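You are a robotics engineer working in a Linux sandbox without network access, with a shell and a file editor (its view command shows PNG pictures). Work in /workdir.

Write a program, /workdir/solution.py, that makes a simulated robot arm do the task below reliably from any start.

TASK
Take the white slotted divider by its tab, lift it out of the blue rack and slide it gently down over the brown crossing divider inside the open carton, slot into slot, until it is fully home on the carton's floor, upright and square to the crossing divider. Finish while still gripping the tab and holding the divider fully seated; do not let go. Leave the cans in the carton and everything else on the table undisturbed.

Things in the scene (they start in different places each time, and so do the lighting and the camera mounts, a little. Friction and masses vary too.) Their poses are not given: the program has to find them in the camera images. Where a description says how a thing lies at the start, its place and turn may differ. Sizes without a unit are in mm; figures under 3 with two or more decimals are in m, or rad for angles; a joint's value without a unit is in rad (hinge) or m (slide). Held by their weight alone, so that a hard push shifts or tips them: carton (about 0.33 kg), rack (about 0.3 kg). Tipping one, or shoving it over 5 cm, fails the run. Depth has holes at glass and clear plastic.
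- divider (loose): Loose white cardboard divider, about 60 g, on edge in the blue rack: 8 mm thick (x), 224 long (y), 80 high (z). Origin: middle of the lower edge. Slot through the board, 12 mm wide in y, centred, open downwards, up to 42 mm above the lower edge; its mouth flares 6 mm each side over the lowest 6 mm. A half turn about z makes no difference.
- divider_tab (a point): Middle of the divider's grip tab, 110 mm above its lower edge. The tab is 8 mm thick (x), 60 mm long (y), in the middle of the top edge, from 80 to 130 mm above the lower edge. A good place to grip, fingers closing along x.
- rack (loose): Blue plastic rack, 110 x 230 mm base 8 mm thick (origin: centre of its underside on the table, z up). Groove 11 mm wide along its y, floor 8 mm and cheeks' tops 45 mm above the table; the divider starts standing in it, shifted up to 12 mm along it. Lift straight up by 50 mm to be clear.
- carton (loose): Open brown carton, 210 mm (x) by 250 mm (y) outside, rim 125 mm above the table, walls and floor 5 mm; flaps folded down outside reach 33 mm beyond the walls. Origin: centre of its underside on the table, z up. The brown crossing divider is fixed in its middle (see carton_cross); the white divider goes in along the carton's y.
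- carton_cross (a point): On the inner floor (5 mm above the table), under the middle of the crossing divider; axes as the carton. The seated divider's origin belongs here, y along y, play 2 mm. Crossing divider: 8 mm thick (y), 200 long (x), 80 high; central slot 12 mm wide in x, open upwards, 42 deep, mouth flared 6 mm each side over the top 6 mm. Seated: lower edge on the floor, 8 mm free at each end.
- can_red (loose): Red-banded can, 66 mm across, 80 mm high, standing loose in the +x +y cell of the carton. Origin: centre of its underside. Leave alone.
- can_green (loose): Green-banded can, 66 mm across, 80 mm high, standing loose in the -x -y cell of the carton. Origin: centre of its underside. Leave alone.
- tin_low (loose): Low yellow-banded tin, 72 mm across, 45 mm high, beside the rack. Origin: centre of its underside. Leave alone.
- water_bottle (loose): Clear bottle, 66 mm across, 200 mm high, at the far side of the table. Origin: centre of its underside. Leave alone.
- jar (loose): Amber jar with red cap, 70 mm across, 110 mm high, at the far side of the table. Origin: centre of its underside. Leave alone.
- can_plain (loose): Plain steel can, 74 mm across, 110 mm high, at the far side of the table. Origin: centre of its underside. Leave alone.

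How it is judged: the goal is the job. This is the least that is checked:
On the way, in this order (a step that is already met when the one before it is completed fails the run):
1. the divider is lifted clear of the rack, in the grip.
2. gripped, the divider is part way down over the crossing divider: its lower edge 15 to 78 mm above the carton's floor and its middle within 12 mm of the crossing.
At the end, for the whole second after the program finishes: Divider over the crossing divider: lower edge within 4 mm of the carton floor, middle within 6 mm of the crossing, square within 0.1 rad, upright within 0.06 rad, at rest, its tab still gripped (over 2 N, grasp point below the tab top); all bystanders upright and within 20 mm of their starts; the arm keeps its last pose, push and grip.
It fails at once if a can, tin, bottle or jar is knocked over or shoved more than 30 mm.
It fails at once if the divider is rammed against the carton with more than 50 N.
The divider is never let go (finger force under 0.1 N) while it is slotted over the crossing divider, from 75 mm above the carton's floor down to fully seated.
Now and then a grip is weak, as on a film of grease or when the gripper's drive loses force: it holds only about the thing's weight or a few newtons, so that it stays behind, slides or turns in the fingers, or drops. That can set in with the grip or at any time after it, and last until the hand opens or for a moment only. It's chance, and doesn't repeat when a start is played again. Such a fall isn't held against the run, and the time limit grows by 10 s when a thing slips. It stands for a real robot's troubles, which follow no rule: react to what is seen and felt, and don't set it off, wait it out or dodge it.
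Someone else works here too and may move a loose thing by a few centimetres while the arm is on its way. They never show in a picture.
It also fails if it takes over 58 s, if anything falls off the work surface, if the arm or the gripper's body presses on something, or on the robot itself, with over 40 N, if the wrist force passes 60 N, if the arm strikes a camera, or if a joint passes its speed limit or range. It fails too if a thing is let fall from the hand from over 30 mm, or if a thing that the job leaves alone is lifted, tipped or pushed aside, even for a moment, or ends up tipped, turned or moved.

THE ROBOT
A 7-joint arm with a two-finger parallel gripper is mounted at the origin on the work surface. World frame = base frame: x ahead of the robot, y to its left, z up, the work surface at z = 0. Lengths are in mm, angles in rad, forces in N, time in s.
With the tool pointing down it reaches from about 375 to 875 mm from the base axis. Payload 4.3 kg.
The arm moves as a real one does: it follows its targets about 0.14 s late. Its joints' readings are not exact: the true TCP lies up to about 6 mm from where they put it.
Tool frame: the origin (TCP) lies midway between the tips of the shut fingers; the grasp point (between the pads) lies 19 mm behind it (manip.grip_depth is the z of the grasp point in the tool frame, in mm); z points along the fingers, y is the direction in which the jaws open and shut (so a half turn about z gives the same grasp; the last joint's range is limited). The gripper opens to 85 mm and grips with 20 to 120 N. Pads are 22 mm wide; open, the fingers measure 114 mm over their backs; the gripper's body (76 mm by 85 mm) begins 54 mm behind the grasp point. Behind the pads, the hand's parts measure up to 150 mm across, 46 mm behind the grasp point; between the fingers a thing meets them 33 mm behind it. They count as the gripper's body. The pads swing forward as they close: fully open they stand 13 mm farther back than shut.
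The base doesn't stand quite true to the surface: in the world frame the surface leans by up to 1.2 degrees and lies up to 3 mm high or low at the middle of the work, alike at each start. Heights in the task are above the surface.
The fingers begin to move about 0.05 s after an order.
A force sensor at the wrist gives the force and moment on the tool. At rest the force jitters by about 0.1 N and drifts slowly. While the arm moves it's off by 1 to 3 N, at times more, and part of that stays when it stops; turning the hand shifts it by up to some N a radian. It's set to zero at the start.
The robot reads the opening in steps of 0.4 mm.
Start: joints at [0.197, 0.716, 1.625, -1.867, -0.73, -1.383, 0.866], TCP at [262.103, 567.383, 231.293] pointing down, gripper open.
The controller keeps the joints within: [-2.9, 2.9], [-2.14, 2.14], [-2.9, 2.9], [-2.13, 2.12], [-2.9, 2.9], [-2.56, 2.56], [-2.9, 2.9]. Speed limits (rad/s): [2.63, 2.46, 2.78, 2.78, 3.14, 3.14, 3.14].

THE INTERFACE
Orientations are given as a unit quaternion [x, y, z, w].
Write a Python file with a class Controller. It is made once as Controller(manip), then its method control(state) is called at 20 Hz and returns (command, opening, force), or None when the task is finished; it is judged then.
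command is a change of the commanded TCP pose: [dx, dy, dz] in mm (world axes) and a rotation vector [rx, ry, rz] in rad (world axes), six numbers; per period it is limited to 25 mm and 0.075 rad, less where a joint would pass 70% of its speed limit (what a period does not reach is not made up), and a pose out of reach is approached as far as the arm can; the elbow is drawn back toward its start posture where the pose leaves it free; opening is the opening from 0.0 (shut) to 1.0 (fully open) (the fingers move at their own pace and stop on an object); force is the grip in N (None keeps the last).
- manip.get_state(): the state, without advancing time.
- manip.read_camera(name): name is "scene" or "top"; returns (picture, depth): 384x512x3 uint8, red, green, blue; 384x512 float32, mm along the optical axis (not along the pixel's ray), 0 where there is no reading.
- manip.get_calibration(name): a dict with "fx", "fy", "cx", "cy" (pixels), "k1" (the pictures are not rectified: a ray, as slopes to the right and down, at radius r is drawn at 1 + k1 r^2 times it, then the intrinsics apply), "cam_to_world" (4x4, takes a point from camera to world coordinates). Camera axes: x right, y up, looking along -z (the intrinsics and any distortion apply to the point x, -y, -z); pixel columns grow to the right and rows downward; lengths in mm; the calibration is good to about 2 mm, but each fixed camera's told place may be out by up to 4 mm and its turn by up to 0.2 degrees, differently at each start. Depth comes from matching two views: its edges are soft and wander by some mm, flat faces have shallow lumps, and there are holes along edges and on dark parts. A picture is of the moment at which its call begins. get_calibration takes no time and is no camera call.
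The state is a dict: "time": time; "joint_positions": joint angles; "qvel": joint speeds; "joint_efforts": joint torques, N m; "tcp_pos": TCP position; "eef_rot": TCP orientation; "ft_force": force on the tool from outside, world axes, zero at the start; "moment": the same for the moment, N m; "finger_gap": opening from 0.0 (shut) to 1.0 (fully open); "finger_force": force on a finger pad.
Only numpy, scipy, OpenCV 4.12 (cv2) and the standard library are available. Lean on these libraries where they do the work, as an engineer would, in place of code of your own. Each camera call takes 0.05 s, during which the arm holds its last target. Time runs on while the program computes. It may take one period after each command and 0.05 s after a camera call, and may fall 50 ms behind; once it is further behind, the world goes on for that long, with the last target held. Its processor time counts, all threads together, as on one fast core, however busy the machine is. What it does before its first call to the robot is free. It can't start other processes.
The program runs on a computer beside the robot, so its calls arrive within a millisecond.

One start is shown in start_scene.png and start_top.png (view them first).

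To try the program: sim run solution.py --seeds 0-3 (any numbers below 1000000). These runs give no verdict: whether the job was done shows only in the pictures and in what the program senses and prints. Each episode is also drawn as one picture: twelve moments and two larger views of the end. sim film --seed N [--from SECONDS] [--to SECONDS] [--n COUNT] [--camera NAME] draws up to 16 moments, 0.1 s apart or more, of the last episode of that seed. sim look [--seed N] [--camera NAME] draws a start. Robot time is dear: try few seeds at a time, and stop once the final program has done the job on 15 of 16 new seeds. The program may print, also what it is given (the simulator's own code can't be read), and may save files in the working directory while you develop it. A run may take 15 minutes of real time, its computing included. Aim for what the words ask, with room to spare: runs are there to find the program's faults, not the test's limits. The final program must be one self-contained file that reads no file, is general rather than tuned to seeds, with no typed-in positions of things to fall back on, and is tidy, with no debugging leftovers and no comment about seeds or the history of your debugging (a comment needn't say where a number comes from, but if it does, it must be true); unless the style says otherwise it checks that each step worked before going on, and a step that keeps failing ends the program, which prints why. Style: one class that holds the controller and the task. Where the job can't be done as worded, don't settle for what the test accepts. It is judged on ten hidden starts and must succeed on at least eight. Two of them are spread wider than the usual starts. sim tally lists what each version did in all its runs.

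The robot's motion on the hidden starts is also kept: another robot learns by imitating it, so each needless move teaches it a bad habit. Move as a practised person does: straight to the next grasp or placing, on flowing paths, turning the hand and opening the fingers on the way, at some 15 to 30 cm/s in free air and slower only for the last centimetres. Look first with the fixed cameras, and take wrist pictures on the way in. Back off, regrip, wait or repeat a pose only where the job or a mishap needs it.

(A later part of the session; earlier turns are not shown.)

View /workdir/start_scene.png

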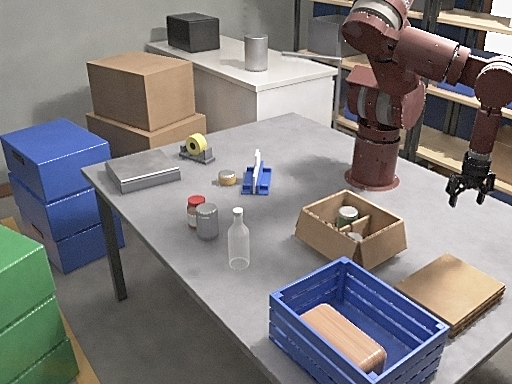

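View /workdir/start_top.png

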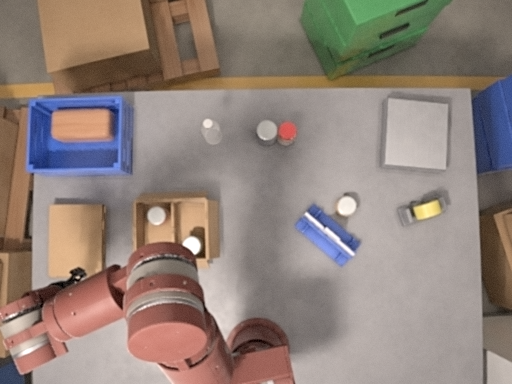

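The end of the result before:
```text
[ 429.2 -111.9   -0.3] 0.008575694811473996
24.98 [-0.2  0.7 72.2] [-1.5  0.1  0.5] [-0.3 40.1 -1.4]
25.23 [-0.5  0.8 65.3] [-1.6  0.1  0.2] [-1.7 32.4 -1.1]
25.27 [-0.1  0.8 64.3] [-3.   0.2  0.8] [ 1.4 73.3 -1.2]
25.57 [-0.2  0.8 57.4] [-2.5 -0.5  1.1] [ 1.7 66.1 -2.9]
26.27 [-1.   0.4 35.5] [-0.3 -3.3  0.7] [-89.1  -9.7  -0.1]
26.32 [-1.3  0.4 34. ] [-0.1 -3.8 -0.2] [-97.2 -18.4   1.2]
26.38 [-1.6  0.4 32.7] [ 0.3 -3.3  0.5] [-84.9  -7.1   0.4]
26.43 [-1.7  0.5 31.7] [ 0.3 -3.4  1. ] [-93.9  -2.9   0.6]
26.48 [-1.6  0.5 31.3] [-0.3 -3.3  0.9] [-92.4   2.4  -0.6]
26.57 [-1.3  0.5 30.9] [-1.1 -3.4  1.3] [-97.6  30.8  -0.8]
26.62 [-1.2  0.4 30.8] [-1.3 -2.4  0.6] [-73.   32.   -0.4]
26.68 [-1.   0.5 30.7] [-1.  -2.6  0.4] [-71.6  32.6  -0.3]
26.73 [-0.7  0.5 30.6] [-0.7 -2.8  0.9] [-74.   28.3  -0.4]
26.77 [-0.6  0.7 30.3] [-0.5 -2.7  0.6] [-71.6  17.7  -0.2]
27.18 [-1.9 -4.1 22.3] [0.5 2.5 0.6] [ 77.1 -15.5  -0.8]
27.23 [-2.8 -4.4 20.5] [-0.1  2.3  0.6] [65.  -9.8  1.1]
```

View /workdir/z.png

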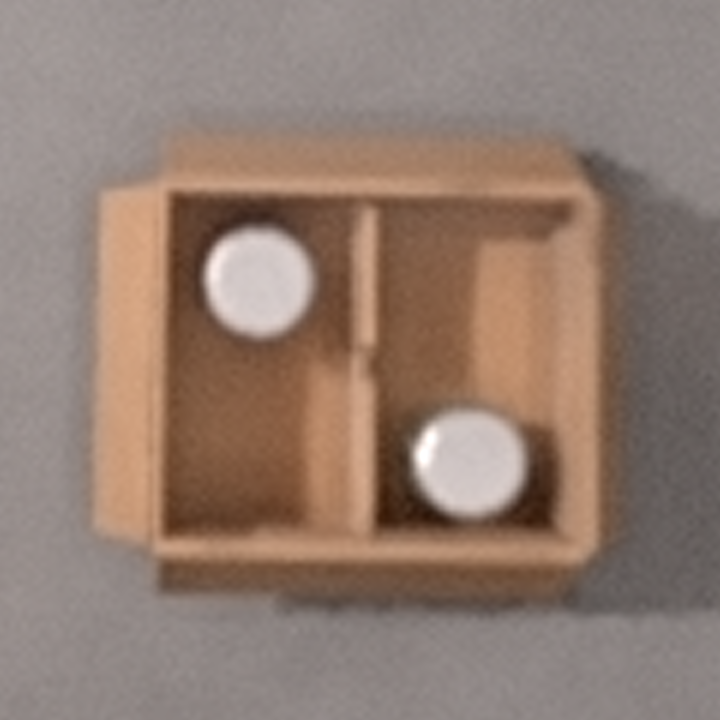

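```bash
cd /workdir && wc solution.py && cat -n solution.py | sed -n 1,420p
```

```bash
cd /workdir && cat -n solution.py | sed -n '421,$p'; cat dev.py
```

```text
  873  5399 44181 solution.py
     1	"""Lift the white divider out of its rack and slide it down over the carton's crossing divider.
     2	
     3	Depth finds things roughly; model edges fitted to the colour pictures place them finely.  One
     4	Kalman filter holds the carton, the divider, the table and the errors of both cameras, so that
     5	the held divider is steered relative to the carton.  The wrist sensor guides the last part.
     6	Lengths are in mm.  A pose is (position, rotation matrix); a twist is (shift, rotation vector).
     7	"""
     8	import cv2
     9	import numpy as np
    10	from scipy.linalg import block_diag
    11	from scipy.spatial.transform import Rotation
    12	
    13	cv2.setNumThreads(1)
    14	
    15	PERIOD, LAG_PERIODS = 0.05, 3
    16	CAMERAS = ("top", "scene")
    17	
    18	# Heights above the table, and of the grasp point above the divider's lower edge.
    19	FLOOR = {"rack": 8.0, "carton": 5.0}
    20	CHEEK_TOP, CROSS_TOP, RIM = 45.0, 85.0, 125.0
    21	GRIP_HEIGHT, TAB_TOP = 110.0, 130.0
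    22	
    23	ATTEMPTS = 4
    24	OPEN, GRIP_FORCE = 0.55, 30.0
    25	TOOL_DOWN = np.array([[0.0, 1, 0], [1, 0, 0], [0, 0, -1]])  # tool axes in the divider's frame
    26	SENSOR_LEVER = 0.30                                         # m, wrist sensor to the slots
    27	ELBOW_BENT = -2.0
    28	SPEED, BRAKING, ACCELERATION = 270.0, 450.0, 700.0
    29	
    30	# Parts of the filter's state.
    31	PART = {"top": slice(0, 6), "scene": slice(6, 12), "table": slice(12, 15),
    32	        "carton": slice(15, 21), "rack": slice(21, 27), "divider": slice(27, 33)}
    33	
    34	CELL = 5.0                              # raster of the rough search
    35	OFFSETS = np.arange(-10, 10.01, 0.25)   # pixels searched across an edge
    36	EDGE_BLOOM = 0.3                        # pixels by which a thin bright face looks too wide
    37	LEAST_MATCH = {"carton": 0.33, "rack": 0.3, "divider": 0.52}  # share of visible edges to be found
    38	
    39	
    40	class Controller:
    41	    def __init__(self, manip):
    42	        self.manip = manip
    43	        self.models = {"carton": self.carton_model(), "rack": self.rack_model(),
    44	                       "divider": self.divider_model()}
    45	        self.templates = {name: self.make_templates(name) for name in FLOOR}
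    46	        self.camera = {name: self.make_camera(manip.get_calibration(name)) for name in CAMERAS}
    47	        self.pose = {}
    48	        self.doubted = set()    # things last seen, but only once, a little out of place
    49	        self.stands_in = "rack"
    50	        self.held = False
    51	        self.firm_at = self.slid_at = self.looked_at = -np.inf
    52	        self.looked_with = None
    53	        self.opening = OPEN
    54	        self.task = self.run()
    55	
    56	    def control(self, state):
    57	        self.sense(state)
    58	        step = next(self.task, None)
    59	        return None if step is None else (step, self.opening, GRIP_FORCE)
    60	
    61	    # ------------------------------------------------------------------ the task
    62	    # The steps yield commands, and return None or what went wrong.
    63	
    64	    def run(self):
    65	        self.start_motion()
    66	        fatal = self.survey()
    67	        for attempt in range(1, ATTEMPTS + 1):
    68	            if fatal:
    69	                break
    70	            problem = yield from self.attempt()
    71	            if not problem:
    72	                print("The divider is seated and held.")
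    73	                return
    74	            print(f"Attempt {attempt}: {problem}.")
    75	            fatal = problem if attempt == ATTEMPTS else (yield from self.recover())
    76	        print(f"Stopped: {fatal}.")
    77	
    78	    def attempt(self):
    79	        if not self.held:
    80	            problem = ((yield from self.reach()) or (yield from self.grip())
    81	                       or (yield from self.lift()))
    82	            if problem:
    83	                return problem
    84	            if self.stands_in == "carton":
    85	                return (yield from self.insert())
    86	        return (yield from self.carry("carton")) or (yield from self.insert())
    87	
    88	    def recover(self):
    89	        """Get ready for another attempt: with a good grip, or with the divider standing free."""
    90	        if self.held and self.pinching():
    91	            problem = None
    92	            if not self.over("rack"):
    93	                yield from self.withdraw()
    94	                if self.pinching() and self.grip_is_sound():
    95	                    self.loosen("divider", self.spread(self.hand_R, [3, 3, 3, 0.02, 0, 0]))
    96	                    return None
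    97	                problem = yield from self.carry("rack")
    98	            problem = problem or (yield from self.put_back())
    99	            if problem and self.pinching():
   100	                return problem
   101	        return (yield from self.search())
   102	
   103	    def survey(self):
   104	        """Find the table, the carton, the divider and anything tall, with both cameras."""
   105	        views = [self.take(name) for name in CAMERAS]
   106	        # Depth tells the table's slopes better than its height, which is known to be near zero.
   107	        self.table = np.mean([self.fit_table(view) for view in views], axis=0) * [0.3, 1, 1]
   108	        camera = [2.5] * 3 + [0.002] * 3
   109	        self.cov = np.diag(np.square(camera * 2 + [2.0, 0.0025, 0.0025] + [0.0] * 18))
   110	        points = np.vstack([self.points(view) for view in views])
   111	        x, y, height = points[:, :3].T
   112	        off_robot = (np.hypot(x - self.tcp[0], y - self.tcp[1]) > 150) & (np.hypot(x, y) > 300)
   113	        self.tall = points[(height > RIM + 35) & (height < 230) & off_robot]
   114	        for name, place, floor in (("carton", "carton", 0.0), ("divider", "rack", FLOOR["rack"])):
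   115	            self.stand(name, *self.find(place, points), floor)
   116	            if not sum(self.track(name, view) for view in views):
   117	                return f"the {name} is not to be seen"
   118	        self.note_rack()
   119	        return None
   120	
   121	    def reach(self):
   122	        """Sweep to the tab, watching it on the way, and come down astride it."""
   123	        checked, looks = False, 0
   124	        for _ in self.ticks(12):
   125	            p, R = self.pose["divider"]
   126	            goal = self.hand_pose(p + R[:, 2] * (GRIP_HEIGHT + self.manip.grip_depth),
   127	                                  self.upright(self.heading(R)))
   128	            gap, off = self.remaining(goal)
   129	            above = self.tcp[2] > p[2] + TAB_TOP
   130	            astray = off > 10 or self.turn_left(goal) > 0.1
   131	            if astray or (above and not checked):
   132	                goal[2] += 55 + min(55, 0.5 * gap)
   133	            elif np.linalg.norm(goal[:3] - self.tcp) < 3:
   134	                return None
   135	            if above and gap < 25:
   136	                seen = self.watch(0.2 if checked else 0.14, "divider")
   137	                looks += bool(seen)
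   138	                # If neither camera gets a view past the arm, the last sighting has to do.
   139	                checked = checked or seen >= {"scene", "divider"} or looks > 5
   140	            elif above and gap < 250:
   141	                self.watch(0.4, "divider", "carton")
   142	            self.recover_lost_motion()
   143	            yield self.steer(goal, speed=0 if astray and not above else SPEED, climb=130)
   144	        return "the hand does not get to the tab"
   145	
   146	    def grip(self):
   147	        """Close gently on the tab."""
   148	        goal = self.target.copy()
   149	        if self.stands_in == "rack":
   150	            self.note_rack()
   151	        for _ in self.ticks(1.2):
   152	            self.opening = max(0.0, self.opening - (0.08 if self.opening > 0.3 else 0.03))
   153	            if self.opening == 0 and self.pinching() and self.squeezing():
   154	                self.attach()
   155	                return None
   156	            yield self.steer(goal)
   157	        return "the grip is weak" if self.pinching() else "the fingers missed the tab"
   158	
   159	    def lift(self):
   160	        """Draw the divider straight up: clear of the rack, or part way if it is in the carton."""
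   161	        goal = self.target + [0, 0, 150, 0, 0, 0]
   162	        enough = CHEEK_TOP + 15 if self.stands_in == "rack" else FLOOR["carton"] + 20
   163	        start = self.grasp_point()
   164	        for _ in self.ticks(4):
   165	            if not self.pinching():
   166	                return "the divider slipped out"
   167	            if not self.squeezing() or np.linalg.norm(self.grasp_point() - start) > 9:
   168	                return "the divider slips in the fingers"
   169	            if self.height() > enough:
   170	                return None
   171	            if self.height() > 16:
   172	                self.watch(0.25, "divider", camera="scene")
   173	            fastest = 200 if self.stands_in == "rack" else 90
   174	            yield self.rise(goal, np.interp(self.height(), [12, 35, 50], [35, 90, fastest]))
   175	        return "the divider does not come up"
   176	
   177	    def carry(self, place):
   178	        """Bring the divider over the carton or the rack and line it up there by sight."""
   179	        seen = set()
   180	        clear = self.clear_height(place)
   181	        for _ in self.ticks(9):
   182	            if not self.pinching():
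   183	                return "the divider slipped out"
   184	            gap, off = self.remaining(self.placing(place, RIM))
   185	            goal = self.placing(place, np.interp(gap, [0, 70], [RIM + 14, clear]))
   186	            sure = seen - self.doubted >= {*CAMERAS, place, "divider"}
   187	            if sure and off < 3 and self.turn_left(goal) < 0.02:
   188	                return None
   189	            if gap < 25:
   190	                sight = self.watch(0.14, place, "divider")
   191	                # Only the scene camera can tell how the divider hangs in the fingers.
   192	                seen |= sight - {"divider"} if "top" in sight else sight
   193	            else:
   194	                self.watch(0.35, place, "divider")
   195	            self.recover_lost_motion()
   196	            risen = np.clip((self.height() - 55) / (clear - 95), 0, 1)
   197	            yield self.steer(goal, speed=SPEED * risen ** 2, climb=220)
   198	        return f"the divider cannot be lined up over the {place}"
   199	
   200	    def insert(self):
   201	        """Slide the divider down, giving way sideways to any contact, and seat it."""
   202	        free = [self.wrench()]
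   203	        aim, give = self.placing("carton", 0), np.zeros(2)
   204	        blocked = 0
   205	        for _ in self.ticks(16):
   206	            if not self.pinching():
   207	                yield self.halt(rise=8)  # shut fingers must not come down on the tab
   208	                return "the divider slipped out"
   209	            height = self.height()
   210	            left = height - FLOOR["carton"]
   211	            # A divider that is still sliding is safer in the carton than on the way to the rack.
   212	            if height > RIM and not self.grip_is_sound() and self.now - self.slid_at > 1.5:
   213	                return "the grip has gone bad"
   214	            if height > CROSS_TOP + 6:
   215	                self.watch(0.2, "carton", "divider")
   216	                aim = self.placing("carton", 0)
   217	                if self.remaining(aim)[0] > 8:
   218	                    return "the divider is out of line with the carton"
   219	            elif left > 14:
   220	                self.watch(0.3, "divider", camera="scene")
   221	            elif left < -3:
   222	                # It cannot be below the floor: the tab is sliding up between the pads.
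   223	                self.pose["divider"] = self.moved(self.pose["divider"], [0, 0, -3 - left, 0, 0, 0])
   224	
   225	            _, _, push, mx, my, _ = self.wrench() - np.median(free, axis=0)
   226	            side = np.array([-my, mx]) / SENSOR_LEVER
   227	            rub = np.linalg.norm(side)
   228	            if len(free) < 8 or (left > 6 and rub < 0.3 and abs(push) < 1):
   229	                free = free[-19:] + [self.wrench()]
   230	            slid = self.grasp_point()[1] - GRIP_HEIGHT
   231	            if left < 6 and (push > 5 or (push > 1.5 and left < 3 and slid < 8) or slid < -5):
   232	                return (yield from self.seat(self.wrench()[2] - push))
   233	            at_rim = height > RIM - 15
   234	            blocked = blocked + 1 if push > (3 if at_rim else 6) else 0
   235	            if blocked > (0 if at_rim else 25):
   236	                yield self.halt()
   237	                return f"the divider is blocked {left:.0f} mm above the floor"
   238	            if rub > 0.5:
   239	                give += side / rub * min(8.0, 5 * (rub - 0.5)) * PERIOD
   240	
   241	            goal = self.placing("carton", FLOOR["carton"] - 12)
   242	            goal[:2] = aim[:2] + give
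   243	            # Arm and floor are stiff: only a touch at a few mm/s stays light.
   244	            rate = np.interp(left, [2, 5, 10, 22, 88, 115], [2.5, 5, 13, 40, 40, 80])
   245	            losing_grip = self.squeezing() and self.firm_at < self.now
   246	            if blocked or losing_grip:
   247	                yield self.halt() + self.steer(goal, climb=0)
   248	            else:
   249	                yield self.steer(goal, climb=rate / max(1.0, rub / 0.5))
   250	        return "the divider does not go down"
   251	
   252	    def seat(self, free):
   253	        """Rest on the floor with a light push; check by sight and feel that all is home and held."""
   254	        # The arm's lag carries it the last half millimetre; trim that by feel.
   255	        yield self.halt(rise=-1.2)
   256	        touch, trim = self.target.copy(), 0.0
   257	        for _ in self.ticks(0.5):
   258	            push = self.wrench()[2] - free
   259	            trim = np.clip(trim + 0.15 * (push > 12) - 0.06 * (push < 3), -0.3, 0.6)
   260	            yield self.steer(touch + [0, 0, trim, 0, 0, 0])
   261	        for camera in CAMERAS:
   262	            self.watch(0, "carton", "divider", camera=camera)
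   263	        if not (self.pinching() and self.grip_is_sound()):
   264	            return "the grip has gone bad"
   265	        (p, R), (carton, carton_R) = self.pose["divider"], self.pose["carton"]
   266	        miss = (p - carton) @ carton_R - [0, 0, FLOOR["carton"]]
   267	        if abs(miss).max() > 7 or np.linalg.norm(self.rotvec(R @ carton_R.T)) > 0.05:
   268	            return "the divider is not home"
   269	        return None
   270	
   271	    def withdraw(self):
   272	        """Raise the held divider straight up, above the carton's rim."""
   273	        goal = self.target + [0, 0, max(0.0, RIM + 25 - self.height()), 0, 0, 0]
   274	        for _ in self.ticks(4):
   275	            if not self.pinching() or self.tcp[2] > goal[2] - 10:
   276	                return
   277	            yield self.rise(goal, np.interp(self.height(), [10, 60], [35, 120]))
   278	
   279	    def put_back(self):
   280	        """Lower the divider into the rack's groove, feeling for it if need be, to grip it anew."""
   281	        aim, was_out = self.target[:2].copy(), False
   282	        for aside in (0, 2.5, -2.5, 5, -5):
   283	            free = self.wrench()
   284	            for _ in self.ticks(7):
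   285	                height = self.height()
   286	                if not self.pinching() or height < FLOOR["rack"] + 10:
   287	                    return None
   288	                if height < CHEEK_TOP + 6 and self.wrench()[2] - free[2] > 4:
   289	                    break
   290	                goal = self.placing("rack", FLOOR["rack"] + 4)
   291	                was_out = was_out or height > CHEEK_TOP
   292	                if height > CHEEK_TOP + 3:
   293	                    self.watch(0.2, "rack", "divider")
   294	                    aim, free = goal[:2].copy(), self.wrench()
   295	                goal[:2] = aim + aside * self.pose["rack"][1][:2, 0]
   296	                rate = np.interp(height - CHEEK_TOP, [-12, -3, 3, 10, 60], [40, 3, 3, 12, 110])
   297	                yield self.steer(goal, climb=rate if was_out else 40)
   298	            yield self.halt()
   299	            if self.height() < CHEEK_TOP - 12:
   300	                return None
   301	            goal = self.target + [0, 0, 5, 0, 0, 0]
   302	            for _ in self.ticks(0.7):
   303	                yield self.steer(goal)
   304	        return "the divider does not go back into the rack"
   305	
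   306	    def search(self):
   307	        """Open the hand and look whether the divider stands in the rack or in the carton."""
   308	        places = sorted(FLOOR, key=lambda place: np.linalg.norm(self.pose[place][0] - self.tcp))
   309	        self.held, self.opening = False, OPEN
   310	        yield self.halt()
   311	        goal = self.target + np.r_[self.velocity[:3] * 0.15, 0, 0, 0]
   312	        if self.state["finger_gap"] < 0.04:
   313	            goal[2] = max(goal[2], self.table_z(goal) + TAB_TOP + 25)
   314	        for _ in self.ticks(0.6):
   315	            yield self.steer(goal)
   316	        view = self.take("scene")  # from above, an empty rack looks much like a full one
   317	        for place in places:
   318	            p, R = self.pose[place]
   319	            self.stands_in = place
   320	            self.stand("divider", *p[:2], self.heading(R), FLOOR[place])
   321	            if self.track("divider", view):
   322	                return None
   323	        return "the divider stands neither in the rack nor in the carton, so its tab cannot be taken"
   324	
   325	    def pinching(self):
   326	        return 0.04 < self.state["finger_gap"] < 0.15
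   327	
   328	    def squeezing(self):
   329	        return self.now - self.firm_at < 0.3
   330	
   331	    def wrench(self):
   332	        return np.r_[self.state["ft_force"], self.state["moment"]]
   333	
   334	    def pads(self):
   335	        return self.tcp - self.hand_R[:, 2] * self.manip.grip_depth
   336	
   337	    def grasp_point(self):
   338	        """Where the pads are on the divider: along it, and above its lower edge."""
   339	        p, R = self.pose["divider"]
   340	        return ((self.pads() - p) @ R)[1:]
   341	
   342	    def grip_is_sound(self):
   343	        along, up = self.grasp_point()
   344	        askew = np.linalg.norm(self.rotvec(self.pose["divider"][1] @ self.hand_R.T))
   345	        return self.squeezing() and abs(along) < 22 and up < TAB_TOP - 4 and askew < 0.3
   346	
   347	    def over(self, place):
   348	        return np.linalg.norm(self.pose["divider"][0][:2] - self.pose[place][0][:2]) < 30
   349	
   350	    def height(self):
   351	        """Height of the divider's lower edge above the table."""
   352	        p = self.pose["divider"][0]
   353	        return p[2] - self.table_z(p)
   354	
   355	    def placing(self, place, height):
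   356	        """Hand pose that holds the divider square over the carton or the rack at this height."""
   357	        (p, R), (middle, place_R) = self.pose["divider"], self.pose[place]
   358	        goal_R = self.upright(self.heading(place_R))
   359	        turn = goal_R @ R.T
   360	        return self.hand_pose(middle + goal_R[:, 2] * height + turn @ (self.tcp - p),
   361	                              turn @ self.hand_R)
   362	
   363	    def clear_height(self, place):
   364	        """Carrying height that clears the rim and whatever tall thing is near the way."""
   365	        ends = [self.pose[name] for name in ("divider", place)]
   366	        ends = [(np.hypot(*p[:2]), np.arctan2(p[1], p[0]), self.heading(R)) for p, R in ends]
   367	        top = RIM
   368	        for radius, angle, heading in np.linspace(*ends, 20):
   369	            middle = radius * np.array([np.cos(angle), np.sin(angle)])
   370	            local = (self.tall[:, :2] - middle) @ self.spin(heading)[:2, :2]
   371	            near = self.tall[(abs(local) < [50, 135]).all(1), 2]
   372	            if len(near) > 15:
   373	                top = max(top, near.max())
   374	        return top + 40
   375	
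   376	    # ------------------------------------------------------------------ motion
   377	    # A hand pose is (x, y, z, tilt about x, tilt about y, heading of the jaws' axis).
   378	
   379	    def start_motion(self):
   380	        self.target = self.hand_pose(self.tcp, self.hand_R)
   381	        self.velocity = np.zeros(6)
   382	        self.history = []
   383	
   384	    def ticks(self, seconds):
   385	        end = self.now + seconds
   386	        while self.now < end:
   387	            yield
   388	
   389	    def remaining(self, goal):
   390	        """Level distance to the goal, from the target and from the hand itself."""
   391	        return (np.linalg.norm(goal[:2] - self.target[:2]), np.linalg.norm(goal[:2] - self.tcp[:2]))
   392	
   393	    def turn_left(self, goal):
   394	        return np.linalg.norm(goal[3:] - self.hand_pose(self.tcp, self.hand_R)[3:])
   395	
   396	    def halt(self, rise=-0.4):
   397	        """Stop going down at once: take the target back to about the hand's height."""
   398	        back = max(0.0, self.tcp[2] + rise - self.target[2])
   399	        self.target[2] += back
   400	        self.velocity[2] = 0.0
   401	        return np.array([0, 0, back, 0, 0, 0])
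   402	
   403	    def rise(self, goal, climb):
   404	        """Go straight up, steering back when a joint that sticks draws the hand aside."""
   405	        stray = np.r_[self.tcp[:2] - goal[:2], 0, 0, 0, 0]
   406	        return self.steer(goal - 0.6 * stray, climb=climb)
   407	
   408	    def steer(self, goal, speed=SPEED, climb=SPEED):
   409	        """One period of smooth motion toward a hand pose; returns the command."""
   410	        before = self.target.copy()
   411	
   412	        def approach(error, limit, braking):
   413	            size, soft = np.linalg.norm(error) + 1e-9, braking / 7
   414	            return error / size * min(limit, np.sqrt(2 * braking * size + soft ** 2) - soft)
   415	
   416	        # Go round the base rather than past it, and only slowly inward with the elbow at its stop.
   417	        here, there = complex(*self.target[:2]), complex(*goal[:2])
   418	        way = np.log(there / here)
   419	        level = here * way
   420	        if way.real < 0 and self.state["joint_positions"][3] < ELBOW_BENT:
```

```text
   421	            speed = min(speed, 75 * abs(way) / -way.real)
   422	        error = goal - self.target
   423	        wanted = np.r_[approach(np.array([level.real, level.imag]), speed, BRAKING),
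   424	                       approach(error[2:3], climb, BRAKING),
   425	                       approach(error[3:], 0.7 * speed / SPEED, 1.5)]
   426	        for part, limit in ((slice(0, 2), ACCELERATION), (slice(2, 3), ACCELERATION),
   427	                            (slice(3, 6), 2.5)):
   428	            self.velocity[part] += self.capped(wanted[part] - self.velocity[part], limit * PERIOD)
   429	        self.target += self.velocity * PERIOD
   430	        turn = self.rotvec(self.hand_rotation(self.target) @ self.hand_rotation(before).T)
   431	        return np.r_[self.velocity[:3] * PERIOD, turn]
   432	
   433	    def recover_lost_motion(self):
   434	        """The arm drops what its joints cannot do in a period: that shows as a steady offset."""
   435	        self.history = self.history[-8:] + [(self.hand_pose(self.tcp, self.hand_R), self.target.copy())]
   436	        if len(self.history) < 9:
   437	            return
   438	        hands, targets = np.swapaxes(self.history, 0, 1)
   439	        offsets = hands[LAG_PERIODS:] - targets[:-LAG_PERIODS]
   440	        in_mm = offsets * [1, 1, 1, 200, 200, 200]
   441	        slack = 2.7 + 0.15 * np.linalg.norm(self.velocity[:3])
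   442	        if np.ptp(in_mm, axis=0).max() < 0.4 * slack < 0.4 * np.linalg.norm(in_mm[-1]):
   443	            self.target += offsets[-1]
   444	            self.history = []
   445	
   446	    def hand_pose(self, position, R):
   447	        heading = Rotation.from_matrix(R).as_quat()
   448	        heading = 2 * np.arctan(heading[2] / heading[3])
   449	        return np.r_[position, self.rotvec(R @ self.spin(-heading))[:2], heading]
   450	
   451	    def hand_rotation(self, pose):
   452	        return self.matrix([pose[3], pose[4], 0]) @ self.spin(pose[5])
   453	
   454	    # ------------------------------------------------------------------ estimation
   455	
   456	    def sense(self, state):
   457	        """Take in the robot's state; a held divider moves with the hand."""
   458	        tcp = np.array(state["tcp_pos"])
   459	        hand_R = Rotation.from_quat(state["eef_rot"]).as_matrix() @ TOOL_DOWN
   460	        if self.held:
   461	            p, R = self.pose["divider"]
   462	            turn = hand_R @ self.hand_R.T
   463	            self.pose["divider"] = (tcp + turn @ (p - self.tcp), turn @ R)
   464	            travel = abs(state["joint_positions"] - self.state["joint_positions"]).sum()
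   465	            self.loosen("divider", travel * np.diag([2.5, 2.5, 1.5] + [0.003 ** 2] * 3))
   466	            if abs(state["finger_force"] - self.state["finger_force"]) > 2.5 and self.height() > 12:
   467	                # It may be shifting between the pads: the scene camera is to look next, at once.
   468	                self.loosen("divider", self.spread(R, [0, 0.3, 3, 0.01, 0, 0]))
   469	                self.looked_at, self.looked_with = -np.inf, "top"
   470	        self.state, self.now, self.tcp, self.hand_R = state, state["time"], tcp, hand_R
   471	        if state["finger_force"] > 5:
   472	            self.firm_at = self.now
   473	
   474	    def loosen(self, name, cov):
   475	        self.cov[PART[name], PART[name]] += cov
   476	
   477	    def table_z(self, p):
   478	        return self.table[0] + self.table[1] * (p[..., 0] - 550) + self.table[2] * p[..., 1]
   479	
   480	    def upright(self, heading):
   481	        return self.matrix([self.table[2], -self.table[1], 0]) @ self.spin(heading)
   482	
   483	    def stand(self, name, x, y, heading, floor):
   484	        """Start a thing's estimate: upright, this high above the table, roughly here."""
   485	        self.pose[name] = (np.array([x, y, self.table_z(np.array([x, y])) + floor]),
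   486	                           self.upright(heading))
   487	        tie = np.eye(len(self.cov))
   488	        tie[PART[name]] = 0
   489	        tie[PART[name], PART["table"]][2:5] = [[1, x - 550, y], [0, 0, 1], [0, -1, 0]]
   490	        self.cov = tie @ self.cov @ tie.T
   491	        lean = 0.015 if name == "divider" else 0.001
   492	        self.loosen(name, self.spread(self.pose[name][1], [15, 15, 0.3, 0.001, lean, 0.1]))
   493	
   494	    def note_rack(self):
   495	        """The rack is under the divider that stands in it."""
   496	        p, R = self.pose["divider"]
   497	        self.stand("rack", *p[:2], self.heading(R), 0.0)
   498	
   499	    def attach(self):
   500	        """The jaws have drawn the divider into their middle plane and squared it."""
   501	        p, R = self.pose["divider"]
   502	        across = self.hand_R[:, 0]
   503	        pitch = self.rotvec(R @ self.hand_R.T) @ across
   504	        self.pose["divider"] = (p + across * ((self.tcp - p) @ across),
   505	                                self.matrix(pitch * across) @ self.hand_R)
   506	        keep = np.eye(len(self.cov))
   507	        keep[PART["divider"], PART["divider"]] = self.spread(self.hand_R, [0, 1, 1, 1, 0, 0])
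   508	        self.cov = keep @ self.cov @ keep.T
   509	        self.loosen("divider", self.spread(self.hand_R, [3, 0.7, 0.5, 0.005, 0.006, 0.006]))
   510	        self.held = True
   511	
   512	    def watch(self, interval, *names, camera=None):
   513	        """Every so often, look with the cameras in turn; returns the camera and what it found."""
   514	        if self.now - self.looked_at < interval - 0.01:
   515	            return set()
   516	        view = self.take(camera or CAMERAS[self.looked_with == "top"])
   517	        return {view["name"], *(name for name in names if self.track(name, view))}
   518	
   519	    def track(self, name, view):
   520	        """Correct a thing's pose from one picture; False if the picture does not show it."""
   521	        self.loosen(name, self.spread(self.pose[name][1], [0.3, 0.3, 0, 0, 0, 0.001]))
   522	        H = self.seen_from(name, view)
   523	        known = H @ self.cov @ H.T
   524	
   525	        # Fit it as expected, and again allowing for a change; the latter must be clearly better.
   526	        fit = self.fit(name, view, self.pose[name], known)
   527	        starts = [self.pose[name], *self.other_starts(name, view, fit)]
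   528	        other = max((self.fit(name, view, start, known + self.upset(name, start)) for start in starts),
   529	                    key=lambda f: f["support"])
   530	        changed = other["support"] > max(8, 1.2 * fit["support"] + 3)
   531	        fit = other if changed else fit
   532	        if fit["support"] < 2.5 or fit["share"] < LEAST_MATCH[name]:
   533	            self.debug(name, view, fit, -1)
   534	            return False
   535	        p, R = self.pose[name] = fit["start"]
   536	        H = self.seen_from(name, view)
   537	
   538	        # Errors common to a whole fit limit what one picture can tell, most of all its range.
   539	        sight = (p - view["eye"]) / np.linalg.norm(p - view["eye"])
   540	        common = block_diag(0.6 ** 2 * np.eye(3) + 8.0 ** 2 * np.outer(sight, sight),
   541	                            0.006 ** 2 * np.eye(3))
   542	        damp = np.linalg.inv(np.eye(6) + fit["weight"] @ common)
   543	        weight, pull, twist = damp @ fit["weight"], damp @ fit["pull"], fit["twist"]
   544	        surprise = twist @ np.linalg.solve(np.eye(6) + weight @ known, weight @ twist)
   545	        self.debug(name, view, fit, surprise + 1000 * changed)
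   546	        if changed or surprise > 8:
   547	            if not changed and fit["support"] < 8:
   548	                return False
   549	            if not changed and name not in self.doubted:
   550	                self.doubted.add(name)
   551	                return False
   552	            self.loosen(name, self.upset(name, (p, R)))
   553	            known = H @ self.cov @ H.T
   554	            if name == "divider" and self.held:
   555	                self.slid_at = self.now
   556	        if fit["support"] >= 8:
   557	            self.doubted.discard(name)
   558	        gain = self.cov @ H.T @ np.linalg.inv(np.eye(6) + weight @ known)
   559	        self.cov -= gain @ weight @ H @ self.cov
   560	        self.cov = (self.cov + self.cov.T) / 2
   561	        self.correct(gain @ pull)
   562	        return True
   563	
   564	    def seen_from(self, name, view):
   565	        """How errors in the filter's state show as a twist of a thing in this camera."""
   566	        H = np.zeros((6, len(self.cov)))
   567	        H[:, PART[name]] = np.eye(6)
   568	        H[:, PART[view["name"]]] = -np.eye(6)
   569	        H[:3, PART[view["name"]]][:, 3:] = np.cross(np.eye(3), self.pose[name][0] - view["eye"])
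   570	        return H
   571	
   572	    def freedoms(self, name, pose):
   573	        """Twists by which a thing can slip in the fingers or be pushed about on the table.
   574	
   575	        Each comes with its likely size and the amounts to try in a fit.
   576	        """
   577	        p, R = pose
   578	        across, along, up = np.c_[R.T, np.zeros((3, 3))]
   579	        if name == "divider" and self.held:
   580	            swing = np.r_[np.cross(R[:, 0], p - self.pads()), R[:, 0]]
   581	            return [(across, 0.3, (-3, 0, 3)), (along, 3.0, range(-6, 7, 2)),
   582	                    (up, 10.0, range(-28, 11, 2)), (swing, 0.1, np.arange(-0.2, 0.21, 0.02))]
   583	        slide = 14 if name == "carton" else 22
   584	        return [(across, 25.0, range(-14, 15, 2)), (along, 25.0, range(-slide, slide + 1, 2)),
   585	                (np.r_[0, 0, 0, R[:, 2]], 0.15, np.arange(-0.06, 0.07, 0.015))]
   586	
   587	    def upset(self, name, pose):
   588	        """Covariance of such a slip or push."""
   589	        return sum(np.outer(twist, twist) * size ** 2 for twist, size, _ in self.freedoms(name, pose))
   590	
   591	    def other_starts(self, name, view, fit):
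   592	        """Poses worth trying in case the thing has moved farther than a fit reaches."""
   593	        p, R = self.pose[name]
   594	        if name == "divider" and self.held:
   595	            if view["name"] == "top" or fit["share"] > 0.65:
   596	                return []
   597	            turns = [self.matrix(R[:, 0] * angle) for angle in np.arange(-0.9, 1, 0.3)]
   598	            return [(self.pads() + turn @ (p - 12 * R[:, 2] - self.pads()), turn @ R) for turn in turns]
   599	        place = self.stands_in if name == "divider" else name
   600	        x, y, heading = self.find(place, self.points(view, p), around=(p, R))
   601	        shift, turn = np.array([x - p[0], y - p[1], 0]), heading - self.heading(R)
   602	        return [(p + shift, self.spin(turn) @ R)] if np.linalg.norm(shift) > 12 or abs(turn) > 0.06 else []
   603	
   604	    def debug(self, *a):
   605	        pass
   606	
   607	    def correct(self, delta):
   608	        self.table = self.table + delta[PART["table"]]
   609	        for name, pose in self.pose.items():
   610	            self.pose[name] = self.moved(pose, delta[PART[name]])
   611	        for name, camera in self.camera.items():
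   612	            camera["eye"], camera["R"] = self.moved((camera["eye"], camera["R"]), delta[PART[name]])
   613	
   614	    # ------------------------------------------------------------------ cameras
   615	
   616	    @staticmethod
   617	    def make_camera(calibration):
   618	        K = np.array([[calibration["fx"], 0, calibration["cx"]],
   619	                      [0, calibration["fy"], calibration["cy"]], [0, 0, 1]])
   620	        pixels = np.stack(np.meshgrid(np.arange(512.0), np.arange(384.0)), -1).reshape(-1, 1, 2)
   621	        slopes = cv2.undistortPoints(pixels, K, np.array([calibration["k1"], 0, 0, 0]))
   622	        to_world = np.array(calibration["cam_to_world"])
   623	        return {"K": K, "k1": calibration["k1"], "eye": to_world[:3, 3],
   624	                "R": to_world[:3, :3] * [1, -1, -1],
   625	                "rays": np.dstack([slopes.reshape(384, 512, 2), np.ones((384, 512))])}
   626	
   627	    def take(self, name):
   628	        """A view: the camera's current model together with a fresh picture."""
   629	        self.sense(self.manip.get_state())
   630	        picture, depth = self.manip.read_camera(name)
   631	        self.looked_at, self.looked_with = self.now, name
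   632	        view = self.camera[name]
   633	        view.update(name=name, picture=picture, depth=depth)
   634	        view["tones"] = cv2.transform(picture.astype(np.float32),  # brightness and brownness
   635	                                      np.array([[0.3, 0.55, 0.15], [1.0, 0, -1.0]]))
   636	        view["nearest"] = cv2.erode(np.where(depth > 0, depth, np.float32(1e4)), np.ones((5, 5)))
   637	        return view
   638	
   639	    @staticmethod
   640	    def project(view, points):
   641	        local = (points - view["eye"]) @ view["R"]
   642	        slopes = local[..., :2] / local[..., 2:]
   643	        slopes = slopes * (1 + view["k1"] * (slopes ** 2).sum(-1, keepdims=True))
   644	        return slopes * view["K"].diagonal()[:2] + view["K"][:2, 2]
   645	
   646	    def points(self, view, near=None):
   647	        """Rows of x, y, height above the table, hue, saturation and value."""
   648	        window = np.s_[:, :]
   649	        if near is not None:
   650	            u, v = self.project(view, near + [0, 0, 60]).astype(int)
   651	            window = np.s_[max(v - 75, 0):v + 75, max(u - 85, 0):u + 85]
   652	        depth = view["depth"][window]
   653	        valid = (depth > 0) & (depth < view["nearest"][window] + 100)  # not the arm's soft outline
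   654	        xyz = (view["rays"][window][valid] * depth[valid, None]) @ view["R"].T + view["eye"]
   655	        xyz[:, 2] -= self.table_z(xyz)
   656	        return np.c_[xyz, cv2.cvtColor(view["picture"][window], cv2.COLOR_RGB2HSV)[valid]]
   657	
   658	    @staticmethod
   659	    def fit_table(view):
   660	        """The table's height ahead of the robot and its two slopes."""
   661	        xyz = (view["rays"] * view["depth"][..., None])[::3, ::3].reshape(-1, 3)
   662	        xyz = xyz @ view["R"].T + view["eye"] - [550, 0, 0]
   663	        xyz = xyz[(abs(xyz) < [350, 500, 25]).all(1)]
   664	        for _ in range(5):
   665	            terms = np.c_[np.ones(len(xyz)), xyz[:, :2]]
   666	            plane = np.linalg.lstsq(terms, xyz[:, 2], rcond=None)[0]
   667	            miss = xyz[:, 2] - terms @ plane
   668	            xyz = xyz[abs(miss) < 2.5 * miss.std()]
   669	        return plane
   670	
   671	    # ------------------------------------------------------------------ rough search by depth
   672	
   673	    def make_templates(self, name):
   674	        """Plan views, by heading, of the carton's rim or of the rack on bare table."""
   675	        axis = np.arange(-170, 171, CELL)
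   676	        plan = np.stack(np.meshgrid(axis, axis, indexing="ij"), -1)
< truncated lines 257-264 >
...ading] = template.astype(np.float32)
   685	        return templates
   686	
   687	    def find(self, name, points, around=None):
   688	        """Rough x, y and heading of the carton or the rack: anywhere, or around a pose."""
   689	        height, hue, saturation = points[:, 2:5].T
   690	        if name == "carton":
   691	            votes = 1.0 * ((hue >= 8) & (hue <= 25) & (saturation > 60) & (abs(height - 120) < 18))
   692	        else:
   693	            blue = (hue >= 100) & (hue <= 125) & (saturation > 80)
   694	            votes = np.where(blue, 1.0 * (abs(height - 20) < 35), -1.0 * (abs(height) < 15))
   695	        templates = self.templates[name]
   696	        if around is None:
   697	            middle, half = np.array([550.0, 0.0]), np.array([90, 130])
   698	        else:
   699	            middle, half = around[0][:2], np.array([52, 52])
   700	            templates = {h: t for h, t in templates.items() if abs(h - self.heading(around[1])) < 0.4}
   701	        cells = np.round((points[:, :2] - middle) / CELL).astype(int) + half
   702	        use = (votes != 0) & ((cells >= 0) & (cells <= 2 * half)).all(1)
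   703	        plan = np.zeros(2 * half + 1, np.float32)
   704	        np.add.at(plan, tuple(cells[use].T), votes[use])
   705	        plan = plan.clip(-1, 1)
   706	        found = []
   707	        for heading, template in templates.items():
   708	            _, score, _, cell = cv2.minMaxLoc(cv2.matchTemplate(plan, template, cv2.TM_CCORR))
   709	            found.append((score, *(middle + (np.add(cell[::-1], len(template) // 2) - half) * CELL),
   710	                          heading))
   711	        return max(found)[1:]
   712	
   713	    # ------------------------------------------------------------------ fine fit to edges
   714	    # An edge is (from, to, direction into the face, whether that face is a bright top face).
   715	    # A box, used to tell which edges are hidden, is (middle, half sizes, rotation).
   716	
   717	    def divider_model(self):
   718	        edges = []
   719	        for s in (-1, 1):
   720	            for x in (-4, 4):
   721	                edges += [((x, 30 * s, 80), (x, 112 * s, 80), (-x, 0, 0), True),
   722	                          ((x, 112 * s, 0), (x, 112 * s, 80), (0, -s, 0), False),
   723	                          ((x, 30 * s, 80), (x, 30 * s, 130), (0, -s, 0), False),
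   724	                          ((x, 12 * s, 0), (x, 112 * s, 0), (0, 0, 1), False)]
   725	            edges += [((4 * s, -30, 130), (4 * s, 30, 130), (-s, 0, 0), True),
   726	                      ((-4, 112 * s, 80), (4, 112 * s, 80), (0, -s, 0), True),
   727	                      ((-4, 30 * s, 130), (4, 30 * s, 130), (0, -s, 0), True)]
   728	        boxes = [((0, 0, 40), (4, 112, 40), np.eye(3)), ((0, 0, 104), (4, 30, 26), np.eye(3))]
   729	        return self.make_model(edges, boxes)
   730	
   731	    def rack_model(self):
   732	        corners = np.array([(55, 115), (-55, 115), (-55, -115), (55, -115)])
   733	        edges = [((*a, z), (*b, z), (*(-a - b), 1), False)
   734	                 for a, b in zip(corners, np.roll(corners, 1, axis=0)) for z in (0, 8)]
   735	        boxes = [((0, 0, 4), (55, 115, 4), np.eye(3)), ((0, 0, 26), (12, 118, 20), np.eye(3))]
   736	        return self.make_model(edges, boxes)
   737	
   738	    def carton_model(self):
   739	        edges, boxes = [], []
   740	        reach, hem = 33.5, 36.0  # a flap's lower edge: beyond the wall, and above the table
   741	        for side, (a, b) in enumerate([(105, 125), (125, 105)] * 2):
   742	            R = self.spin(side * np.pi / 2)
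   743	            wall = [((a - 5, 5 - b, RIM), (a - 5, b - 5, RIM), (1, 0, 0), True),
   744	                    ((a + 2.5, -b, RIM), (a + 2.5, b, RIM), (-1, 0, 0), True),
   745	                    ((a + reach, 2 - b, hem), (a + reach, b - 2, hem), (-1, 0, 3), False)]
   746	            wall += [((a + 2, s * (b - 2), RIM), (a + reach - 1, s * (b - 2), hem), (0, -s, 0), False)
   747	                     for s in (-1, 1)]
   748	            edges += [(R @ start, R @ end, R @ inward, top) for start, end, inward, top in wall]
   749	            boxes += [(R @ [a - 2.5, 0, RIM / 2], (2.5, b, RIM / 2), R),
   750	                      (R @ [a + reach / 2 - 1, 0, (RIM + hem) / 2],
   751	                       (1, b - 2, np.hypot(reach, RIM - hem) / 2),
   752	                       R @ self.matrix([0, -np.arctan2(reach, RIM - hem), 0]))]
   753	        edges += [((12 * s, y, CROSS_TOP), (100 * s, y, CROSS_TOP), (0, -y, 0), True)
   754	                  for s in (-1, 1) for y in (-4, 4)]
   755	        boxes.append(((0, 0, 45), (100, 4, 40), np.eye(3)))
   756	        return self.make_model(edges, boxes)
   757	
   758	    @staticmethod
   759	    def make_model(edges, boxes):
   760	        """Cut the edges into short pieces of six sample points each."""
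   761	        pieces = []
   762	        for start, end, inward, top in edges:
   763	            along = np.subtract(end, start)
   764	            length = np.linalg.norm(along)
   765	            count = max(1, round((length - 6) / 24))
   766	            for shares in np.linspace(3 / length, 1 - 3 / length, 6 * count).reshape(count, 6):
   767	                pieces.append((start + np.outer(shares, along), inward, top))
   768	        samples, inward, top = map(np.array, zip(*pieces))
   769	        return {"samples": samples, "inward": inward, "top": top, "boxes": boxes}
   770	
   771	    def hidden(self, points, eye, poses):
   772	        """Which points the carton, the divider, the rack's cheeks or the hand hide from the eye."""
   773	        hand = [((0, 0, 20), (14, 11, 20), np.eye(3)), ((0, 0, 60), (45, 15, 20), np.eye(3)),
   774	                ((0, 0, 150), (42, 38, 75), np.eye(3))]
   775	        groups = [(pose, self.models[name]["boxes"]) for name, pose in poses.items()]
   776	        groups.append(((self.tcp, self.hand_R), hand))
   777	        if "divider" in poses and not self.held:
   778	            groups.append((poses["divider"], [((0, 0, 14), (12, 120, 23), np.eye(3))]))
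   779	        middle, half, axes = map(np.array, zip(*[(p + R @ c, h, R @ B)
   780	                                                 for (p, R), boxes in groups for c, h, B in boxes]))
   781	        local = (points - middle[:, None]) @ axes
   782	        ray = (eye - points) @ axes + 1e-9
   783	        half = half[:, None] - 0.3
   784	        a, b = (-half - local) / ray, (half - local) / ray
   785	        enter, leave = np.minimum(a, b).max(2), np.maximum(a, b).min(2)
   786	        return ((enter < leave) & (leave > 0)).any(0)
   787	
   788	    def edge_profiles(self, name, view, pose):
   789	        """For each visible piece: contrast by offset, pixels of offset per twist, and its worth."""
   790	        model, (p, R) = self.models[name], pose
   791	        samples = model["samples"] @ R.T + p
   792	        pixels = self.project(view, samples)
   793	        tangent = pixels[:, -1] - pixels[:, 0]
   794	        length = np.linalg.norm(tangent, axis=1)
   795	        u, v = np.clip(pixels.round().astype(int), 0, [511, 383]).T
   796	        in_front = view["nearest"][v, u].T < (samples - view["eye"]) @ view["R"][:, 2] - 130
   797	        use = ((length > 1.5) | model["top"]) & ~in_front.any(1)
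   798	        use &= ~self.hidden(samples.mean(1), view["eye"], {**self.pose, name: pose})
   799	        if not use.any():
   800	            return np.zeros((0, len(OFFSETS))), np.zeros((0, 6)), np.zeros(0)
   801	        middle, top = samples[use].mean(1), model["top"][use, None]
   802	        normal = tangent[use, ::-1] * [-1, 1] / length[use, None]
   803	        flow = self.project(view, middle[:, None] + np.eye(3)) - self.project(view, middle)[:, None]
   804	        slope = (flow * normal[:, None]).sum(2)
   805	        sign = np.sign((slope * (model["inward"][use] @ R.T)).sum(1, keepdims=True))
   806	        slope, normal = slope * sign, normal * sign
   807	        across = (OFFSETS - EDGE_BLOOM * top)[:, None, :, None] * normal[:, None, None]
   808	        spots = (pixels[use, :, None] + across).astype(np.float32).reshape(-1, len(OFFSETS), 2)
   809	        tones = cv2.remap(view["tones"], spots, None, cv2.INTER_CUBIC)
   810	        tones = tones.reshape(len(middle), -1, len(OFFSETS), 2).mean(1)
   811	        rise = np.pad(tones[:, 4:] - tones[:, :-4], ((0, 0), (2, 2), (0, 0)))
   812	        contrast = np.where(top, rise[..., 0].clip(0), np.linalg.norm(rise, axis=2))
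   813	        return contrast, np.c_[slope, np.cross(middle - p, slope)], np.sqrt((length[use] / 6).clip(0.5, 1))
   814	
   815	    def fit(self, name, view, start, prior):
   816	        """Fit a thing's edges: take the best trial twist, then refine by robust least squares."""
   817	        p, R = start
   818	        twists, _, amounts = zip(*self.freedoms(name, start))
   819	        trials = np.stack(np.meshgrid(*amounts), -1).reshape(-1, len(twists)) @ np.array(twists)
   820	        stiffness = np.linalg.inv(prior + np.diag([1.0] * 3 + [0.003 ** 2] * 3))
   821	        contrast, J, worth = self.edge_profiles(name, view, start)
   822	        index = ((trials @ J.T - OFFSETS[0]) * 4 + 0.5).astype(int).clip(0, len(OFFSETS) - 1)
   823	        score = (np.tanh(contrast / 30) * worth[:, None])[np.arange(len(J)), index].sum(1)
   824	        score -= 0.5 * ((trials @ stiffness) * trials).sum(1)
   825	        pose = self.moved(start, trials[score.argmax()])
   826	        for _ in range(2):
   827	            contrast, J, worth = self.edge_profiles(name, view, pose)
   828	            before, at, after = contrast[:, :-2], contrast[:, 1:-1], contrast[:, 2:]
   829	            strength = np.tanh(at / 30) * ((at > before) & (at >= after) & (at > 5))
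   830	            peaks = OFFSETS[1:-1] + (0.125 * (after - before)
   831	                                     / np.maximum(2 * at - before - after, 1e-6)).clip(-1, 1)
   832	            base = np.r_[pose[0] - p, self.rotvec(pose[1] @ R.T)]
   833	            twist = base
   834	            for _ in range(4):
   835	                match = strength * np.exp(-0.5 * ((peaks - (J @ (twist - base))[:, None]) / 0.7) ** 2)
   836	                best = np.arange(len(J)), match.argmax(1)
   837	                support = match[best] * worth
   838	                weighted = J.T * support / 0.4 ** 2
   839	                weight, pull = weighted @ J, weighted @ (peaks[best] + J @ base)
   840	                twist = np.linalg.solve(weight + stiffness, pull)
   841	            pose = self.moved((p, R), twist)
   842	        return {"start": start, "twist": twist, "weight": weight, "pull": pull,
   843	                "support": support.sum(), "share": support.sum() / max(worth.sum(), 1.0)}
   844	
   845	    # ------------------------------------------------------------------ geometry
   846	
   847	    @staticmethod
   848	    def matrix(rotvec):
   849	        return cv2.Rodrigues(np.array(rotvec, float))[0]
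   850	
   851	    @staticmethod
   852	    def rotvec(R):
   853	        return Rotation.from_matrix(R).as_rotvec()
   854	
   855	    def spin(self, angle):
   856	        return self.matrix([0, 0, angle])
   857	
   858	    @staticmethod
   859	    def heading(R):
   860	        return np.arctan2(R[1, 0], R[0, 0])
   861	
   862	    def moved(self, pose, twist):
   863	        return pose[0] + twist[:3], self.matrix(twist[3:]) @ pose[1]
   864	
   865	    @staticmethod
   866	    def spread(R, sigmas):
   867	        """Covariance of a twist with these deviations along and about the axes of R."""
   868	        axes = block_diag(R, R)
   869	        return axes @ np.diag(np.square(sigmas)) @ axes.T
   870	
   871	    @staticmethod
   872	    def capped(vector, limit):
   873	        return vector * min(1.0, limit / (np.linalg.norm(vector) + 1e-12))
import sys,os,pickle,time,numpy as np
sys.path.insert(0,'/workdir')
import solution
from solution import *
np.set_printoptions(suppress=True,linewidth=200,precision=1)
Base=solution.Controller
class Controller(Base):
    def __init__(s,m):
        s.L=[];s.F=[];s.T=[];s.phase='';s.cal={c:m.get_calibration(c) for c in CAMERAS}
        for n in('reach','grip','lift','carry','insert','seat','put_back','search','withdraw','stand_up'):
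            if hasattr(s,n): setattr(s,n,s.wrap(n,getattr(s,n)))
        super().__init__(m)
    def wrap(s,n,f):
        def g(*a,**k):
            s.phase=n; t=s.now; r=yield from f(*a,**k)
            (p,R),(c,C)=s.pose['divider'],s.pose['carton']
            if n not in('insert','grip','lift') or r: print('%s %.2f-%.2f'%(n,t,s.now),r or '','rel',(p-c)@C,'mrad',s.rotvec(C.T@R)*1e3,'inhand',(p-s.tcp)@s.hand_R,'ff%.0f'%s.state['finger_force'])
            return r
        return g
    def take(s,n):
        v=super().take(n); s.F.append(dict(name=n,st=s.state,im=v['picture'],dp=v['depth'].astype(np.uint16) if len(s.F)%9==0 else None,phase=s.phase,held=s.held)); return v
    def debug(s,name,view,fit,sur): s.dbg=(fit,sur)
    def track(s,name,view,*a,**k):
        s.dbg=None;t=time.process_time(); r=super().track(name,view,*a,**k)
        s.T.append(dict(t=s.now,f=len(s.F)-1,name=name,cam=view['name'],ok=r,dbg=s.dbg,pose=dict(s.pose),eye=view['eye'],R=view['R'],cpu=time.process_time()-t,sd=np.sqrt(s.cov.diagonal())))
        if s.dbg and s.dbg[1]>8: print('  surprise %.2f'%s.now,name,view['name'],r,'%.0f sup %.1f share %.2f'%(s.dbg[1],s.dbg[0]['support'],s.dbg[0]['share']),s.dbg[0]['twist']*[1,1,1,1e3,1e3,1e3])
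        return r
    def control(s,st):
        c=super().control(st)
        c=s.inject(st,c)
        s.L.append(dict(st=st,c=c,phase=s.phase,target=s.target.copy(),pose=dict(s.pose),h=s.height() if 'divider' in s.pose else 0))
        if c is None:
            ins=[l for l in s.L if l['phase']=='insert']
            if ins:
                m=np.array([l['st']['moment'] for l in ins]); m=np.linalg.norm((m-np.median(m[:10],0))[:,:2],axis=1)/.3
                hh=np.array([l['h'] for l in ins]); print('rub max %.1f N, at heights'%m[hh>10].max(initial=0),hh[m>.6][::3][:12], 'end Fz %.1f'%(st['ft_force'][2]-ins[5]['st']['ft_force'][2]))
            lf=[l for l in s.L if l['phase']=='lift' and l['h']<45]
            if lf: print('lift stray %.1f'%max(np.linalg.norm(l['st']['tcp_pos'][:2]-lf[0]['st']['tcp_pos'][:2]) for l in lf))
            w=[(round(float(l['st']['time']),2),round(float(l['st']['finger_force']),1)) for l in s.L if l['phase'] in('lift','carry','insert','seat') and l['st']['finger_force']<25]
            if w: print('weak',len(w),w[:4],w[-1])
            tag='%d_%d'%tuple(abs(s.cal['top']['cam_to_world'][:2,3]*10)); print('log',tag)
            [f.update(im=None,dp=None) for f in s.F[90:]]; pickle.dump(dict(L=s.L,F=s.F,T=s.T,cal=s.cal),open('/workdir/d/log_%s.pkl'%tag,'wb'))
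        return c
    def inject(s,st,c): return c
```

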